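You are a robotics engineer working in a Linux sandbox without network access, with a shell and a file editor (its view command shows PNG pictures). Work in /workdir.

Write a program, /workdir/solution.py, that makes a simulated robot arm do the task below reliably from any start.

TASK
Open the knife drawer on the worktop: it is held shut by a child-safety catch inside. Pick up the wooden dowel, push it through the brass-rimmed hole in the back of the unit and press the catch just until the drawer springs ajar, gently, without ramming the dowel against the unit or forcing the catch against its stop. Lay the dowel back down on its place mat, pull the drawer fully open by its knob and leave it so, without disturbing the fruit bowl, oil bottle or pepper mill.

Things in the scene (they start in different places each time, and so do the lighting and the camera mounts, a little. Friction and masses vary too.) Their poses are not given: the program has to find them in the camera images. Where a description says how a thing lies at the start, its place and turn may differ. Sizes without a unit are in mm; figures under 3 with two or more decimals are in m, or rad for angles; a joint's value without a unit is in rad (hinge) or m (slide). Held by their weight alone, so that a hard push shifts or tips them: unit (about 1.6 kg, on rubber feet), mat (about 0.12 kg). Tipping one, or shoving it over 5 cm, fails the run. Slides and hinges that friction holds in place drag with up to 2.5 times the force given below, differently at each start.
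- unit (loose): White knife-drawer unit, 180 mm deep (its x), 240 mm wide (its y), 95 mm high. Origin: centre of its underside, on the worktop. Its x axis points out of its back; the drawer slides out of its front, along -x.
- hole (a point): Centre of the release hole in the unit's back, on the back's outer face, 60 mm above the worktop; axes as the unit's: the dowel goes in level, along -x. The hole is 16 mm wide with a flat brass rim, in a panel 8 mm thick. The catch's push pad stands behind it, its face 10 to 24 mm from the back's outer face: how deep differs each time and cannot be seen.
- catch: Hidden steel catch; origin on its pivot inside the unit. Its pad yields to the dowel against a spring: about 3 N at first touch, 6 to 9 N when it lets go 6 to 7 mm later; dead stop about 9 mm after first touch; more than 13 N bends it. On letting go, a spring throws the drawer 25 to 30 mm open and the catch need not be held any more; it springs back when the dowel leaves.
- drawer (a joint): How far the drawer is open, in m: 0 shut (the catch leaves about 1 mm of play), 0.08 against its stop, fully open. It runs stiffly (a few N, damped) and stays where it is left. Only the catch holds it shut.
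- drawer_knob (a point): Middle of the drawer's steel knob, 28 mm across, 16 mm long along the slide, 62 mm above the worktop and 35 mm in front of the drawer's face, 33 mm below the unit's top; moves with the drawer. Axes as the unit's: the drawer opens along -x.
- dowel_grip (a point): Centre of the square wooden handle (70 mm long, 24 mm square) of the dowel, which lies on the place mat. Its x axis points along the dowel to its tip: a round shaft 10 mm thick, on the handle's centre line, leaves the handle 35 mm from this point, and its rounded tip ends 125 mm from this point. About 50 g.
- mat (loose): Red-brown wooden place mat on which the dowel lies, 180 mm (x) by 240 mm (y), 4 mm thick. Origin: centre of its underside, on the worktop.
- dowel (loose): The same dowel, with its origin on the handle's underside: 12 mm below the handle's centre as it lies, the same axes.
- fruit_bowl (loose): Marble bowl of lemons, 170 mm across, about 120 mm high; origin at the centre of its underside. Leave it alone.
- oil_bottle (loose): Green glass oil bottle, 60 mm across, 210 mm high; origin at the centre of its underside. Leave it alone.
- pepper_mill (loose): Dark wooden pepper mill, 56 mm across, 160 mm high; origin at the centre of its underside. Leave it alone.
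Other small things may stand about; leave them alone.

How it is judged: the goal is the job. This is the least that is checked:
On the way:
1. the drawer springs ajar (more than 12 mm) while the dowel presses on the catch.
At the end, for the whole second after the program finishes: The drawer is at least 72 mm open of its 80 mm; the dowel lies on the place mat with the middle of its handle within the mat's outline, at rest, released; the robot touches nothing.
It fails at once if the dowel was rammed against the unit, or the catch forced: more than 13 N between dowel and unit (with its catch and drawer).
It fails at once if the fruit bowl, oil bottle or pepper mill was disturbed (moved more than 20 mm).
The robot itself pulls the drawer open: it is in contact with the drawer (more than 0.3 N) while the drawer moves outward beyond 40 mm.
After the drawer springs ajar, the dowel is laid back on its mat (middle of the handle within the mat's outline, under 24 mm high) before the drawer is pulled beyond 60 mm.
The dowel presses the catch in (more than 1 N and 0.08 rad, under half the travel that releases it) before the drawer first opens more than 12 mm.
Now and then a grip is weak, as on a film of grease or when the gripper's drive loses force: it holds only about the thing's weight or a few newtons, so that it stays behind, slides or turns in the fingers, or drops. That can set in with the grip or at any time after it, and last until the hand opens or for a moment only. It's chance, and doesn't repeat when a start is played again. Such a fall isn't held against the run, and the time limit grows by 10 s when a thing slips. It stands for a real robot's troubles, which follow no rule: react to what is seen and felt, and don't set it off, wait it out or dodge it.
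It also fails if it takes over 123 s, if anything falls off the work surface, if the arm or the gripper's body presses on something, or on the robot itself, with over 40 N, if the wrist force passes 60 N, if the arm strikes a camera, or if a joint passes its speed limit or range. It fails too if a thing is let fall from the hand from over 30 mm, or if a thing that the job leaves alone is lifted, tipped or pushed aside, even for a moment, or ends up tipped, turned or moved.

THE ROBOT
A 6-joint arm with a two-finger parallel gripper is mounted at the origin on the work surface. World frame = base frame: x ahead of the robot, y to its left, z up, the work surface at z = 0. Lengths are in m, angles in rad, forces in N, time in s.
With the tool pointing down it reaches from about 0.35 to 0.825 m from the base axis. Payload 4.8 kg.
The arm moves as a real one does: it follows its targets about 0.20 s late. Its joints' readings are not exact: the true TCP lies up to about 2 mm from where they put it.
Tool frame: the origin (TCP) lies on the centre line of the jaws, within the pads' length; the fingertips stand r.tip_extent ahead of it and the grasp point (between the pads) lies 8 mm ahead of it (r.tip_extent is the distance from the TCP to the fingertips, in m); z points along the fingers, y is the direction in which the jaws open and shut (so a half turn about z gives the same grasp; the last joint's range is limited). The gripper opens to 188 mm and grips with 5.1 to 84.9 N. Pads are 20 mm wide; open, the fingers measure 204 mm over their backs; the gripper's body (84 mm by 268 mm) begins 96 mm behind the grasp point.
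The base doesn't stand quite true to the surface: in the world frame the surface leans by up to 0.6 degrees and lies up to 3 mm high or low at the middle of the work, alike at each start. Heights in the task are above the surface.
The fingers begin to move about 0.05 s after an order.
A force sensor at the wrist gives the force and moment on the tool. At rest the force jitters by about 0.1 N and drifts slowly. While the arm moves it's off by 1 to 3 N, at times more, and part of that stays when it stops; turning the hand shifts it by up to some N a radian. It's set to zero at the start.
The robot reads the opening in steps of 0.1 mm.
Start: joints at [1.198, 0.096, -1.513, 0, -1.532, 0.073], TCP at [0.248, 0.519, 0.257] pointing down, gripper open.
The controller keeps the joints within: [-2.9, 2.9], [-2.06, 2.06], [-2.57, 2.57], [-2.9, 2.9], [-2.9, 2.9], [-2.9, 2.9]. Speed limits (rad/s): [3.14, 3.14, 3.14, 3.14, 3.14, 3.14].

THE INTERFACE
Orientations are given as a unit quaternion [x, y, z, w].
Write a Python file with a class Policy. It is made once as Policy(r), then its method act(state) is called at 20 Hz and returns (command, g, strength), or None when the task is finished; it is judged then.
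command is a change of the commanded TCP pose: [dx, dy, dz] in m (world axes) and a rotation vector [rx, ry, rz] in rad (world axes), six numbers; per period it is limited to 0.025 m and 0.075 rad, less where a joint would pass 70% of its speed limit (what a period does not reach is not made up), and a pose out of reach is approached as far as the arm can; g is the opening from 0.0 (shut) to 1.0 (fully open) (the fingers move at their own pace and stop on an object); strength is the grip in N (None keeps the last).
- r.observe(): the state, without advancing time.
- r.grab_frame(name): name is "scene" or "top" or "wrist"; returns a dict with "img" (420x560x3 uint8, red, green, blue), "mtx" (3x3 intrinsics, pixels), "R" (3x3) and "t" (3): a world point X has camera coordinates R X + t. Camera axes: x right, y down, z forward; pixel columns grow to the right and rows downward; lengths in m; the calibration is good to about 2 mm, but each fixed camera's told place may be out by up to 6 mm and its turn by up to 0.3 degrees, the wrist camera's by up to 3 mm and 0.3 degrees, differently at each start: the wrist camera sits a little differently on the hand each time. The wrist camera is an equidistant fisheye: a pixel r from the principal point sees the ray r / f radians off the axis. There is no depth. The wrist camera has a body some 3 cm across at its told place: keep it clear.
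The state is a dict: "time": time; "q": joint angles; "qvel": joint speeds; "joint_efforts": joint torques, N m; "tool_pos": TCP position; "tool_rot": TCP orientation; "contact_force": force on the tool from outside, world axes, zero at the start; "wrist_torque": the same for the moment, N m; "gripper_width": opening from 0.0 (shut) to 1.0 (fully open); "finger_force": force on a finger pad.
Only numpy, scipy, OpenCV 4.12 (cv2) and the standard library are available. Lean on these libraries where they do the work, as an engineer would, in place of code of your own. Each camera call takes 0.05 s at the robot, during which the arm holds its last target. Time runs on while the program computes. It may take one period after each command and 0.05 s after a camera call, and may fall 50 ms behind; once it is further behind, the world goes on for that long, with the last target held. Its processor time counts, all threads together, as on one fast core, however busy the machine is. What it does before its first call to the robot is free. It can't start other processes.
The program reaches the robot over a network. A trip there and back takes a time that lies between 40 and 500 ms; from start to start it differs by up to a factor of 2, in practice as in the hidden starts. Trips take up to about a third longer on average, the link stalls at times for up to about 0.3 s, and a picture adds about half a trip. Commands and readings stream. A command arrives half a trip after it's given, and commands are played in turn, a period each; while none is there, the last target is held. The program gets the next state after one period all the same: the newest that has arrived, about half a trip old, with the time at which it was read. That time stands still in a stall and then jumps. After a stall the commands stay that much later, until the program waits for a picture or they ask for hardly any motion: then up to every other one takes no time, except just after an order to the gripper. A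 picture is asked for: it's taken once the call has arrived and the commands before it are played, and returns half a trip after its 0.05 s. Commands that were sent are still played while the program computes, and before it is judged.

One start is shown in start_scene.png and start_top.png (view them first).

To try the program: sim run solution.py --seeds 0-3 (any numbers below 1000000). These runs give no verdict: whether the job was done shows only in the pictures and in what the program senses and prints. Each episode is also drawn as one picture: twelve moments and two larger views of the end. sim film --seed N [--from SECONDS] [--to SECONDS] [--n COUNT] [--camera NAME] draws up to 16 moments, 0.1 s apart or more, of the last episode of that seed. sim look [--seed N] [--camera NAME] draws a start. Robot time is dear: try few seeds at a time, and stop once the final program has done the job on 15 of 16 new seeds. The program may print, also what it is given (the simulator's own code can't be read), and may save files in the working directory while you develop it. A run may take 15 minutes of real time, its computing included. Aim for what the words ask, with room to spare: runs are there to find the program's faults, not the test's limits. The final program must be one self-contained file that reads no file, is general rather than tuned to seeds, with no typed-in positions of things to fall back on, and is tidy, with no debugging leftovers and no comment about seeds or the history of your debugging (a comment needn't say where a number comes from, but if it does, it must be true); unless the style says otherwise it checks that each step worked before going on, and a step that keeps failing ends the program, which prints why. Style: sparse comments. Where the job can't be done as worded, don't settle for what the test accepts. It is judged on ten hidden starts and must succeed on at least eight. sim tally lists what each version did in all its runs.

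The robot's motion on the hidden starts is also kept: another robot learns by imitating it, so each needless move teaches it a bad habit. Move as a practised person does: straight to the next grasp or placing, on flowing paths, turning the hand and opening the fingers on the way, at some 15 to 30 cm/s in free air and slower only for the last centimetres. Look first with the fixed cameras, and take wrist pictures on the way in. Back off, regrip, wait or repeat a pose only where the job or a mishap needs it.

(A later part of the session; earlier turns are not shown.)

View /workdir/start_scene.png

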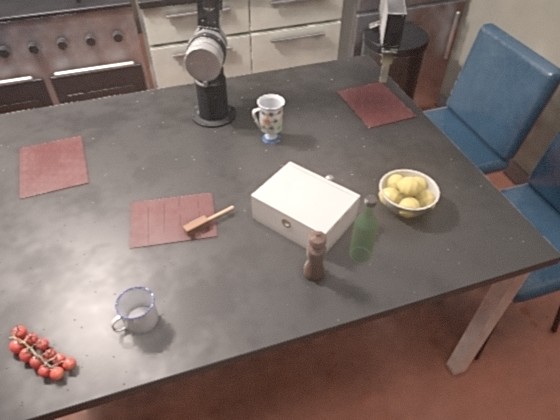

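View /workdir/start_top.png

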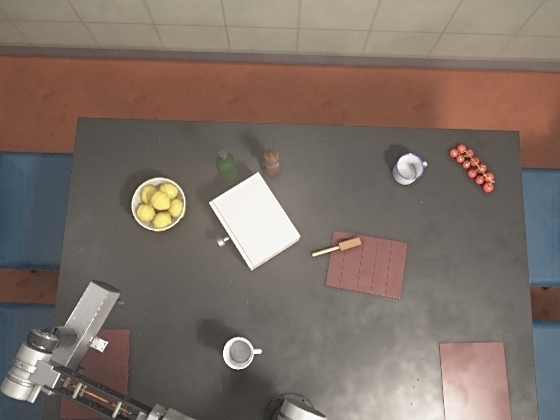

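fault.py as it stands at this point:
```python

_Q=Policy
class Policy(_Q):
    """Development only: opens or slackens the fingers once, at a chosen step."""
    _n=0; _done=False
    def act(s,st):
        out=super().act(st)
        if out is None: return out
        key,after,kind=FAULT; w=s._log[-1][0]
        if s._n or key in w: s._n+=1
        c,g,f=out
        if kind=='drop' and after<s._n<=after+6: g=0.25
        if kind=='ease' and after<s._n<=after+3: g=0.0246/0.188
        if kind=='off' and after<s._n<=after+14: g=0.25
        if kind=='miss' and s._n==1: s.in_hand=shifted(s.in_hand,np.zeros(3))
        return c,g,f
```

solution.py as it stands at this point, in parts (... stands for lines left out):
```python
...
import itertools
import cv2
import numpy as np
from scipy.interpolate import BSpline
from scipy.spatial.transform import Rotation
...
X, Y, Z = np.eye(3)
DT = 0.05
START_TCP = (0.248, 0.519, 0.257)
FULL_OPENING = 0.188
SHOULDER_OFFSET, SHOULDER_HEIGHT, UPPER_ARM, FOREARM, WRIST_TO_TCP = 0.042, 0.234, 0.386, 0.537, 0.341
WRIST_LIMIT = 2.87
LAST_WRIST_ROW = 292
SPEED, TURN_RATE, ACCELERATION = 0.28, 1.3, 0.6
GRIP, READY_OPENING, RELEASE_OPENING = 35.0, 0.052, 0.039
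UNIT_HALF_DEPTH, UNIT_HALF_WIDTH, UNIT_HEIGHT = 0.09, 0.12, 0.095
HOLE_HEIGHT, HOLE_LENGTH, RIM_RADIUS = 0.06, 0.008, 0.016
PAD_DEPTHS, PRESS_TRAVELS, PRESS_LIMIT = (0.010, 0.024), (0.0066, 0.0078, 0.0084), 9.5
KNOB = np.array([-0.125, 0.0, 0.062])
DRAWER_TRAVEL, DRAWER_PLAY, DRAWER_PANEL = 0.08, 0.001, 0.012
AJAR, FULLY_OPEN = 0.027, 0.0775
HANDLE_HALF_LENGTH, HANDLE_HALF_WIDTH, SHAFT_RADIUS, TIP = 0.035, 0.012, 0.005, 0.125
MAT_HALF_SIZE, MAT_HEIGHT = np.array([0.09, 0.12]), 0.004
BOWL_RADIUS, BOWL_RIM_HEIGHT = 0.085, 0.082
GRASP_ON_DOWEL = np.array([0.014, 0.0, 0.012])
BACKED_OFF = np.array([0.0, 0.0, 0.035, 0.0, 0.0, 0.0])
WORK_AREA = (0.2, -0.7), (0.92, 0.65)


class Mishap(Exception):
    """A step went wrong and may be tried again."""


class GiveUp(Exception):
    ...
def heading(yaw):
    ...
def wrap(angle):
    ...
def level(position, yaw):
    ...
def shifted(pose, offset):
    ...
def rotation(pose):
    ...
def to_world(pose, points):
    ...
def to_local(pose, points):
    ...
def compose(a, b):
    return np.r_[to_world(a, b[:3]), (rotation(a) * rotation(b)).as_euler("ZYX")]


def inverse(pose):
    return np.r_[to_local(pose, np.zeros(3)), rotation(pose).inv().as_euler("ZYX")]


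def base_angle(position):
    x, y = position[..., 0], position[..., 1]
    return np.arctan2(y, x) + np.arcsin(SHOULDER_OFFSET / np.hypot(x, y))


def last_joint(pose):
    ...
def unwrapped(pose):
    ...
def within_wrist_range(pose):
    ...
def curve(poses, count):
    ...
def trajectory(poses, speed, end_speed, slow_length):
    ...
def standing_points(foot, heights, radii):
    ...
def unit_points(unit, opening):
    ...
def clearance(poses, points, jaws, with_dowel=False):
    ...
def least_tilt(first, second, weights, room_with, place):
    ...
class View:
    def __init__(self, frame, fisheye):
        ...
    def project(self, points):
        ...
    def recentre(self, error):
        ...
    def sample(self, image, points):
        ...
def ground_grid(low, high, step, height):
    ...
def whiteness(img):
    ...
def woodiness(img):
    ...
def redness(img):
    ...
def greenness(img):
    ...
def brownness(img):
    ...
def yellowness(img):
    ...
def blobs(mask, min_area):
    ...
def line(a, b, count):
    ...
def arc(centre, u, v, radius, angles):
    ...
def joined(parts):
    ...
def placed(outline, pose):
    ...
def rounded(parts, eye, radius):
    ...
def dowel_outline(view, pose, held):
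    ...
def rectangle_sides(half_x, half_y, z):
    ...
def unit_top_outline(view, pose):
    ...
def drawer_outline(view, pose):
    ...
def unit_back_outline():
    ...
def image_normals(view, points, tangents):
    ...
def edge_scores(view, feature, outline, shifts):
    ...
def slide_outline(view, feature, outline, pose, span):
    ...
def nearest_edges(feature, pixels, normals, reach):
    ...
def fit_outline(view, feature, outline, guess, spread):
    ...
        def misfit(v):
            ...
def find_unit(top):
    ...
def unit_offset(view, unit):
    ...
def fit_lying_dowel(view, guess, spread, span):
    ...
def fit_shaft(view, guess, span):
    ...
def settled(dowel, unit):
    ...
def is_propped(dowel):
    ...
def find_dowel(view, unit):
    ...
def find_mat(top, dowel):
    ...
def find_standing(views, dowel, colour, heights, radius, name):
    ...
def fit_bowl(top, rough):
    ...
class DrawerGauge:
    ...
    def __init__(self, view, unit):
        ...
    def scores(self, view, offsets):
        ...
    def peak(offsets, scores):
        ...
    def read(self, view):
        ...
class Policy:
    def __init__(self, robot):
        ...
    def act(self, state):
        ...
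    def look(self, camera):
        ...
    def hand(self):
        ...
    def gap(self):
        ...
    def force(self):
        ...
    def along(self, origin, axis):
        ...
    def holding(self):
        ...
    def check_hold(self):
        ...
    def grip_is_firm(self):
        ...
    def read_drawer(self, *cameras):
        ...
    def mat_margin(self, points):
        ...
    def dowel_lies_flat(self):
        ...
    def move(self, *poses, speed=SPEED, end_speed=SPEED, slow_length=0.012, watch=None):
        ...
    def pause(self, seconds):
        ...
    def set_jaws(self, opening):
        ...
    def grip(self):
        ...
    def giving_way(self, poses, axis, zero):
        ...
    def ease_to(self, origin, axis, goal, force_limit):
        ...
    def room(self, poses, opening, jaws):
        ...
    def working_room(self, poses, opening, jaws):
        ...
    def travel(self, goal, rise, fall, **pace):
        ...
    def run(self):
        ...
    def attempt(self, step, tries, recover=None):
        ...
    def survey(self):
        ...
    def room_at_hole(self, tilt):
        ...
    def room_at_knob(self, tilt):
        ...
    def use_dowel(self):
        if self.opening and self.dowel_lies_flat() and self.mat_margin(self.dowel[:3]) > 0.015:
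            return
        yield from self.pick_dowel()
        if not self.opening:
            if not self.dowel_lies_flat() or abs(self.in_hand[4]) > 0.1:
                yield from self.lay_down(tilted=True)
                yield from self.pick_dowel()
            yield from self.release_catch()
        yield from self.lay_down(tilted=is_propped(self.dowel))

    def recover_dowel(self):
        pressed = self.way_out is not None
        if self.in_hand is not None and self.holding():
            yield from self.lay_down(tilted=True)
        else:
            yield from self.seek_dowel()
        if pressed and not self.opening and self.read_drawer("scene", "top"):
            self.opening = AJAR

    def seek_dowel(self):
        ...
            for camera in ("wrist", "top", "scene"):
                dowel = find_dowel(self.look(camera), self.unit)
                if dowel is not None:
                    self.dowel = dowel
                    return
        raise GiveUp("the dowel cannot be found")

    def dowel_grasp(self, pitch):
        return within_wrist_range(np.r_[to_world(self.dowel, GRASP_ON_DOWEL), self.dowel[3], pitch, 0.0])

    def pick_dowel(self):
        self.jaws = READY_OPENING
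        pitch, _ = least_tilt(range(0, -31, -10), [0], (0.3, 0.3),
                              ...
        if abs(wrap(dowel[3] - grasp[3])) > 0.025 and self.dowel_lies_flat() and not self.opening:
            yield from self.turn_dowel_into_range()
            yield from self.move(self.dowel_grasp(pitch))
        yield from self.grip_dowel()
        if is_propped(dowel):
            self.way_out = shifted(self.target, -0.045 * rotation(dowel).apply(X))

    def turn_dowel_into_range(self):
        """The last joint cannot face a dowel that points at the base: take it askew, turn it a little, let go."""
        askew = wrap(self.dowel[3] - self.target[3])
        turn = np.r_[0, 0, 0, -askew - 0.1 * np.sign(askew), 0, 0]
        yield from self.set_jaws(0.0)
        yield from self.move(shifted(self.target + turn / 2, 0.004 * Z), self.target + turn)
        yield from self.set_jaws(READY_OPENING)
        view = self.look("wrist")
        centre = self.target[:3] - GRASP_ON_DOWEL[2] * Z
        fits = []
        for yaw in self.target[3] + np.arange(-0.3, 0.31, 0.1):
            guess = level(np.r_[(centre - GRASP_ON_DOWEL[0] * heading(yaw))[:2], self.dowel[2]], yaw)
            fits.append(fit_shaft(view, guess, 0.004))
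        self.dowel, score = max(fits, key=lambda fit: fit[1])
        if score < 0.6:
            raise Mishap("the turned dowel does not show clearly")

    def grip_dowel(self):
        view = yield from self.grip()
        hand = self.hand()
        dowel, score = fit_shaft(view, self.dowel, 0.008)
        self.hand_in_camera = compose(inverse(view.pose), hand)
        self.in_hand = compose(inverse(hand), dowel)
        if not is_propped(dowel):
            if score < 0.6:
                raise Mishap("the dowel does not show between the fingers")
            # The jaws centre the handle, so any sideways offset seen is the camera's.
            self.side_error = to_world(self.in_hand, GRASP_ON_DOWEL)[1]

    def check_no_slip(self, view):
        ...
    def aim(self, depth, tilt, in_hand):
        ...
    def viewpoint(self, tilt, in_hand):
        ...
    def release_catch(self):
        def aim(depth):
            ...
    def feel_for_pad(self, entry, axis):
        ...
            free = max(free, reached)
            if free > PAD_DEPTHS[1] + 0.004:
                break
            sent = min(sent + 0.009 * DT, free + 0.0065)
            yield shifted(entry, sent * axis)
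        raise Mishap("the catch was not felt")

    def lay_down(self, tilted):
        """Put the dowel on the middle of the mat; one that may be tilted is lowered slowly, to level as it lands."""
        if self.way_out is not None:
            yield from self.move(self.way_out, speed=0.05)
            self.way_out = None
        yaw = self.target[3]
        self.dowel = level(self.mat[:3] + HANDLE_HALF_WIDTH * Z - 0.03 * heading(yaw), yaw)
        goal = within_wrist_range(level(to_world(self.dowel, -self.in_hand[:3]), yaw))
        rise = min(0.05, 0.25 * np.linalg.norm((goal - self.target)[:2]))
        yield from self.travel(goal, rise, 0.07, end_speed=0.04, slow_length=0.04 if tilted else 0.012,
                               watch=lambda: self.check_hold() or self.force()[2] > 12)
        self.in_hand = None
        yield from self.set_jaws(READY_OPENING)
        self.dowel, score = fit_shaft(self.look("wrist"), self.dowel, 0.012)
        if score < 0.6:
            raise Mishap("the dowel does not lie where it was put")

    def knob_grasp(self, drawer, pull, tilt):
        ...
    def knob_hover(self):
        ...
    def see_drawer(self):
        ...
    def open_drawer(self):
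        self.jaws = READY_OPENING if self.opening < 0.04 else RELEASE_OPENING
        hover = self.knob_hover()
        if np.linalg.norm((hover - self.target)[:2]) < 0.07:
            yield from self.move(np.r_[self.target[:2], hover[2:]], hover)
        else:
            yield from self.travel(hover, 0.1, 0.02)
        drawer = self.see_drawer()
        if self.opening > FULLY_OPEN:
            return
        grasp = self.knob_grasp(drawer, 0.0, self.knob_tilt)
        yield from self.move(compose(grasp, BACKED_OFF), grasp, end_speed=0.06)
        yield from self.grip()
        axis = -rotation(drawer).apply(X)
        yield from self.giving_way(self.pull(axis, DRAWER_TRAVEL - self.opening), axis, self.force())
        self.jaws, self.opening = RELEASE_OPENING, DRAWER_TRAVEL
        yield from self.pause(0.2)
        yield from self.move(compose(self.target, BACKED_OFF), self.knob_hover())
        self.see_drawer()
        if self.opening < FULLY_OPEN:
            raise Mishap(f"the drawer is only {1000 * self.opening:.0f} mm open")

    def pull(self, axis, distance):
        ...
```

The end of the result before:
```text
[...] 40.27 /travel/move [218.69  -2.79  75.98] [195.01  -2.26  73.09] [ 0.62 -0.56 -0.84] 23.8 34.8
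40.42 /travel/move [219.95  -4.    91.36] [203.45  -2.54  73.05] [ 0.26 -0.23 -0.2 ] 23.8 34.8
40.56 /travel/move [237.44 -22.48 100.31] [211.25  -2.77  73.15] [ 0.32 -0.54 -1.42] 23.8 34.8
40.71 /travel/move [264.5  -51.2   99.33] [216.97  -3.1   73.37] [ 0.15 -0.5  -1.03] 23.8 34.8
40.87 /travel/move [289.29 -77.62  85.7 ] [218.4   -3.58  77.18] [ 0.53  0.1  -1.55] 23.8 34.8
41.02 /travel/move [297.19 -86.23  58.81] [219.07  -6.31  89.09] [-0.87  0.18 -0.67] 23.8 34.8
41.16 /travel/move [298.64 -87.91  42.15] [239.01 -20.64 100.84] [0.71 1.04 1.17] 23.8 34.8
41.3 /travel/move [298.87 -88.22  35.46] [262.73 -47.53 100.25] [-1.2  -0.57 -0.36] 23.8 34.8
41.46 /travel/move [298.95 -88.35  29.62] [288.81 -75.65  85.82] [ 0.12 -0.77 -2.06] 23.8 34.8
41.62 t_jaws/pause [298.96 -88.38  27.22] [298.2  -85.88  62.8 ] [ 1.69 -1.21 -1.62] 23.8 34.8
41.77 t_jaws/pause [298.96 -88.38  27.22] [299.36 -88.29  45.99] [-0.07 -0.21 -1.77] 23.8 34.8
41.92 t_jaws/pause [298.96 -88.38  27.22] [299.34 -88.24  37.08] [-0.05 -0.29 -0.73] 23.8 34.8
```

```bash
cd /workdir && cat > t.py <<'E'
import pickle
from solution import *
np.set_printoptions(precision=2,suppress=True,linewidth=200)
log,fr,V=pickle.load(open('data/r_309_6387.pkl','rb'))
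p=Policy(None); p.__dict__.update(V)
print(p.dowel, to_local(p.unit,p.dowel[:3]), to_local(p.dowel,to_world(p.unit,p.fragile[len(p.fragile)//3])))
for pitch in range(-60,31,10):
    row=[]
    for roll in range(-30,31,10):
        g=within_wrist_range(np.r_[to_world(p.dowel,GRASP_ON_DOWEL),p.dowel[3],np.radians(pitch),np.radians(roll)])
        row.append(p.room(g,0,READY_OPENING))
    print(pitch,np.array(row),round(last_joint(g),2))
E
python3 t.py
```

```text
[ 0.66 -0.03  0.02  2.44 -0.3   0.  ] [0.2  0.03 0.02] [ 0.02 -0.11  0.08]
-60 [3.34 1.99 0.77 0.   0.   0.   0.  ] -2.67
-50 [2.58 1.17 0.   0.   0.   0.   0.  ] -2.64
-40 [2.24 0.71 0.   0.   0.   0.   0.  ] -2.61
-30 [2.06 0.52 0.   0.   0.   0.   0.  ] -2.54
-20 [2.02 0.47 0.   0.   0.   0.   0.  ] -2.44
-10 [2.1  0.57 0.   0.   0.   0.   0.  ] -2.33
0 [2.29 0.85 0.   0.   0.   0.   0.  ] -2.2
10 [2.69 1.26 0.   0.   0.   0.   0.  ] -2.05
20 [3.31 1.97 0.84 0.36 0.04 0.   0.  ] -1.88
30 [1.38 2.29 1.43 0.17 0.17 0.14 0.  ] -1.69
```

```bash
cd /workdir && cp solution.py keep_v14.py && python3 - <<'E'
s=open('solution.py').read()
def rep(a,b):
    global s
    assert s.count(a)==1,(s.count(a),a)
    s=s.replace(a,b)
rep('''        yield from self.pick_dowel()
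        if not self.opening:
            if not self.dowel_lies_flat() or abs(self.in_hand[4]) > 0.1:
                yield from self.lay_down(tilted=True)
                yield from self.pick_dowel()
            yield from self.release_catch()
        yield from self.lay_down(tilted=is_propped(self.dowel))
''','''        square = yield from self.pick_dowel()
        if not self.opening:
            if not square:
                yield from self.lay_down(unsure=True)
                square = yield from self.pick_dowel()
            yield from self.release_catch()
        yield from self.lay_down(unsure=not square)
''')
rep("yield from self.lay_down(tilted=True)\n        else:","yield from self.lay_down(unsure=True)\n        else:")
a=s.index("    def dowel_grasp(self, pitch):"); b=s.index("    def turn_dowel_into_range")
s=s[:a]+'''    def dowel_grasp(self, tilt):
        pitch, roll = tilt
        spare_depth = 0.016 if is_propped(self.dowel) else 0.003
        lift = max(0.035 * abs(np.sin(roll)) - spare_depth, 0)
        handle = np.r_[to_world(self.dowel, GRASP_ON_DOWEL * X), self.dowel[3], max(self.dowel[4], -0.4) + pitch, roll]
        return within_wrist_range(compose(handle, level((GRASP_ON_DOWEL + lift) * Z, 0.0)))

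    def drawn_back(self, grasp):
        return shifted(grasp, -0.04 * is_propped(self.dowel) * heading(self.dowel[3]))

    def room_at_dowel(self, tilt):
        grasp = self.dowel_grasp(tilt)
        if any(tilt) and abs(last_joint(grasp)) > WRIST_LIMIT:
            return 0.0
        return self.room([grasp, compose(grasp, BACKED_OFF), self.drawn_back(grasp)], self.opening, self.jaws)

    def pick_dowel(self):
        """Tells whether the dowel lay flat and was taken squarely, so that its place in the hand is well known."""
        self.jaws = READY_OPENING
        tilt = least_tilt(range(0, -31, -10), range(-30, 31, 5), (0.3, 0.8), self.room_at_dowel, "at the dowel")
        hover = shifted(compose(self.dowel_grasp(tilt), BACKED_OFF), 0.035 * Z - 0.012 * heading(self.dowel[3]))
        yield from self.go_above(within_wrist_range(hover), 0.0, 0.04)
        dowel, score = fit_lying_dowel(self.look("wrist"), self.dowel, [0.01, 0.01, 0.005, 0.1, 0, 0], 0.02)
        if score < 0.55:
            raise Mishap("the dowel is not where it was seen")
        if not self.measured_up_close:
            correction = dowel[:3] - self.dowel[:3]
            self.unit, self.mat = shifted(self.unit, correction), shifted(self.mat, correction)
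            self.measured_up_close = True
        self.dowel = dowel
        grasp, square = self.dowel_grasp(tilt), self.dowel_lies_flat() and not any(tilt)
        yield from self.move(compose(grasp, BACKED_OFF), grasp, end_speed=0.06)
        if square and abs(wrap(dowel[3] - grasp[3])) > 0.025 and not self.opening:
            yield from self.turn_dowel_into_range()
            yield from self.move(self.dowel_grasp(tilt))
        yield from self.grip_dowel(square)
        if is_propped(dowel):
            self.way_out = self.drawn_back(self.target)
        return square

'''+s[b:]
rep('''    def grip_dowel(self):''','''    def grip_dowel(self, square):''')
rep('''        self.in_hand = compose(inverse(hand), dowel)
        if not is_propped(dowel):
''','''        self.in_hand = np.r_[compose(inverse(hand), dowel)[:5], 0.0]
        if square:
''')
rep('''    def lay_down(self, tilted):
        """Put the dowel on the middle of the mat; one that may be tilted is lowered slowly, to level as it lands."""''',
'''    def lay_down(self, unsure):
        """Put the dowel on the middle of the mat, slowly if unsure how it sits in the hand."""''')
rep('''        goal = within_wrist_range(level(to_world(self.dowel, -self.in_hand[:3]), yaw))
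''','''        goal = within_wrist_range(compose(self.dowel, inverse(self.in_hand)))
''')
rep("slow_length=0.04 if tilted else 0.012","slow_length=0.04 if unsure else 0.012")
rep('''        hover = self.knob_hover()
        if np.linalg.norm((hover - self.target)[:2]) < 0.07:
            yield from self.move(np.r_[self.target[:2], hover[2:]], hover)
        else:
            yield from self.travel(hover, 0.1, 0.02)
''','''        yield from self.go_above(self.knob_hover(), 0.1, 0.02)
''')
rep('''    # The job
''','''    def go_above(self, hover, rise, fall):
        if np.linalg.norm((hover - self.target)[:2]) > 0.07:
            yield from self.travel(hover, rise, fall)
        else:
            yield from self.move(shifted(self.target, max(hover[2] - self.target[2], 0) * Z), hover)

    # The job
''')
open('solution.py','w').write(s)
E
grep -n "compose(grasp, BACKED_OFF)\|compose(self.target, BACKED_OFF)" solution.py; python3 - <<'E'
import numpy as np
from solution import *
print(compose(np.r_[0.5,0,0,4.0,0,0],BACKED_OFF))
E
```

```text
798:        return self.room([grasp, compose(grasp, BACKED_OFF), self.drawn_back(grasp)], self.opening, self.jaws)
815:        yield from self.move(compose(grasp, BACKED_OFF), grasp, end_speed=0.06)
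942:        return shifted(compose(grasp, BACKED_OFF), 0.035 * Z)
963:        yield from self.move(compose(grasp, BACKED_OFF), grasp, end_speed=0.06)
969:        yield from self.move(compose(self.target, BACKED_OFF), self.knob_hover())
[ 0.5         0.          0.035      -2.28318531  0.          0.        ]
```

```bash
cd /workdir && python3 - <<'E'
import re
s=open('solution.py').read()
s=s.replace("BACKED_OFF = np.array([0.0, 0.0, 0.035, 0.0, 0.0, 0.0])\n","")
s=s.replace("compose(grasp, BACKED_OFF)","backed_off(grasp)").replace("compose(self.target, BACKED_OFF)","backed_off(self.target)").replace("compose(self.dowel_grasp(tilt), BACKED_OFF)","backed_off(self.dowel_grasp(tilt))")
s=s.replace("self.go_above(within_wrist_range(hover), 0.0, 0.04)","self.go_above(hover, 0.0, 0.04)")
s=s.replace('''def base_angle(position):''','''def backed_off(hand):
    return shifted(hand, rotation(hand).apply(0.035 * Z))


def base_angle(position):''')
assert 'BACKED' not in s
open('solution.py','w').write(s)
E
wc solution.py
cat > fault.py <<'E'

_Q=Policy
class Policy(_Q):
    """Development only: opens or slackens the fingers once, at a chosen step."""
    _n=0; _done=False
    def act(s,st):
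        out=super().act(st)
        if out is None: return out
        key,after,kind=FAULT; w=s._log[-1][0]
        if s._n or key in w: s._n+=1
        c,g,f=out
        if kind=='drop' and after<s._n<=after+6: g=0.25
        if kind=='off' and after<s._n<=after+14: g=0.25
        if kind=='weak' and after<s._n and not s._done:
            if g>0: s._done=True
            else: g,f=0.02396/0.188,5.1
        return c,g,f
E
mk(){ (cat solution.py devtail.py; echo "FAULT=$2"; cat fault.py) > f_$1.py; }; mk hole "('release_catch/ease_to',1,'drop')"; mk weak "('release_catch/feel_for_pad',10,'weak')"; sim run f_hole.py --seeds 34; sim run f_weak.py --seeds 35
```

```text
  983  5227 44636 solution.py
seed 34: ran (64.16 s, 0.3 s of it while the program computed)
  peaks (forces smoothed over 0.04 s; joint_speed as a share of its limit): {'wrist_N': 18.87, 'joint_speed': 0.44}
  printed:
      tilt behind the hole [ 0. -5.] 1.29
      tip [-0.07  0.13  0.01] in hand [-14.    0.3 -12.1  -2. ]
      gauge None
      gauge None
    21.2 s, use_dowel: the fingers have lost their hold
      gauge None
      gauge None
      tilt at the dowel [-30. -20.] 1.31
    25.1 s, use_dowel: the dowel is not where it was seen
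      tilt at the dowel [-30. -20.] 1.31
      tip [-0.01  0.08  0.01] in hand [-14.7   0.3 -11.7  -1.3]
      gauge 0.025750000000000012
    done: the drawer is open and the dowel is on its mat
    LOG 309_6387
       for_pad [ 1.3  0.8 -1.9] | ease_to [ 5.9  1.3 -1.3] | ay_down [5.9 5.8 9.7] | ing_way [ 3.4 -4.6  8.3] | touch 15.3 press 8.4 | open 80.8 | q6 2.90 | room 13
    find_unit:1.00 find_dowe:0.96 find_mat:0.99 unit_offs:0.61 survey:1.00 pick_dowe:1.00 grip_dowe:1.00 check_no_:1.00 release_c:1.00 find_dowe:0.96 pick_dowe:0.42 find_dowe:1.00 pick_dowe:0.59 grip_dowe:0.33 lay_down:1.00 pick_dowe:1.00 grip_dowe:1.00 check_no_:1.00 release_c:0.99 lay_down:1.00 see_drawe:0.90 see_drawe:0.85
seed 34 drawn, picture: /workdir/pics/film_54_34.png
1 run
seed 35: ran (56.18 s, 0.26 s of it while the program computed)
  peaks (forces smoothed over 0.04 s; joint_speed as a share of its limit): {'wrist_N': 10.5, 'joint_speed': 0.34}
  printed:
      tip [0.01 0.19 0.  ] in hand [-13.2  -1.1 -12.8  -0.5]
      gauge None
      gauge None
      gauge None
      gauge None
      gauge None
      gauge None
    17.6 s, use_dowel: the catch did not let go
      gauge None
      gauge None
      tip [-1.83  0.81 -0.02] in hand [-13.6  -1.2 -12.8   2. ]
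    27.8 s, use_dowel: the dowel has slipped
      tip [0.06 0.14 0.  ] in hand [-13.7  -1.2 -12.8   1.7]
      gauge 0.024000000000000014
    done: the drawer is open and the dowel is on its mat
    LOG 647_6419
       for_pad [ 1.6  0.8 -1.8] | ease_to [ 5.6  1.5 -1.5] | ay_down [5.8 6.9 6.5] | ing_way [4.3 4.6 9.3] | touch 19.0 press 7.0 | open 80.2 | q6 2.87 | room 135
    find_unit:1.00 find_dowe:1.00 find_mat:0.99 unit_offs:0.78 survey:0.98 pick_dowe:1.00 grip_dowe:1.00 check_no_:1.00 release_c:0.89 lay_down:1.00 pick_dowe:1.00 grip_dowe:1.00 check_no_:1.00 lay_down:1.00 pick_dowe:1.00 grip_dowe:1.00 check_no_:1.00 release_c:0.91 lay_down:1.00 see_drawe:0.89 see_drawe:0.88
seed 35 drawn, picture: /workdir/pics/film_55_35.png
1 run
```

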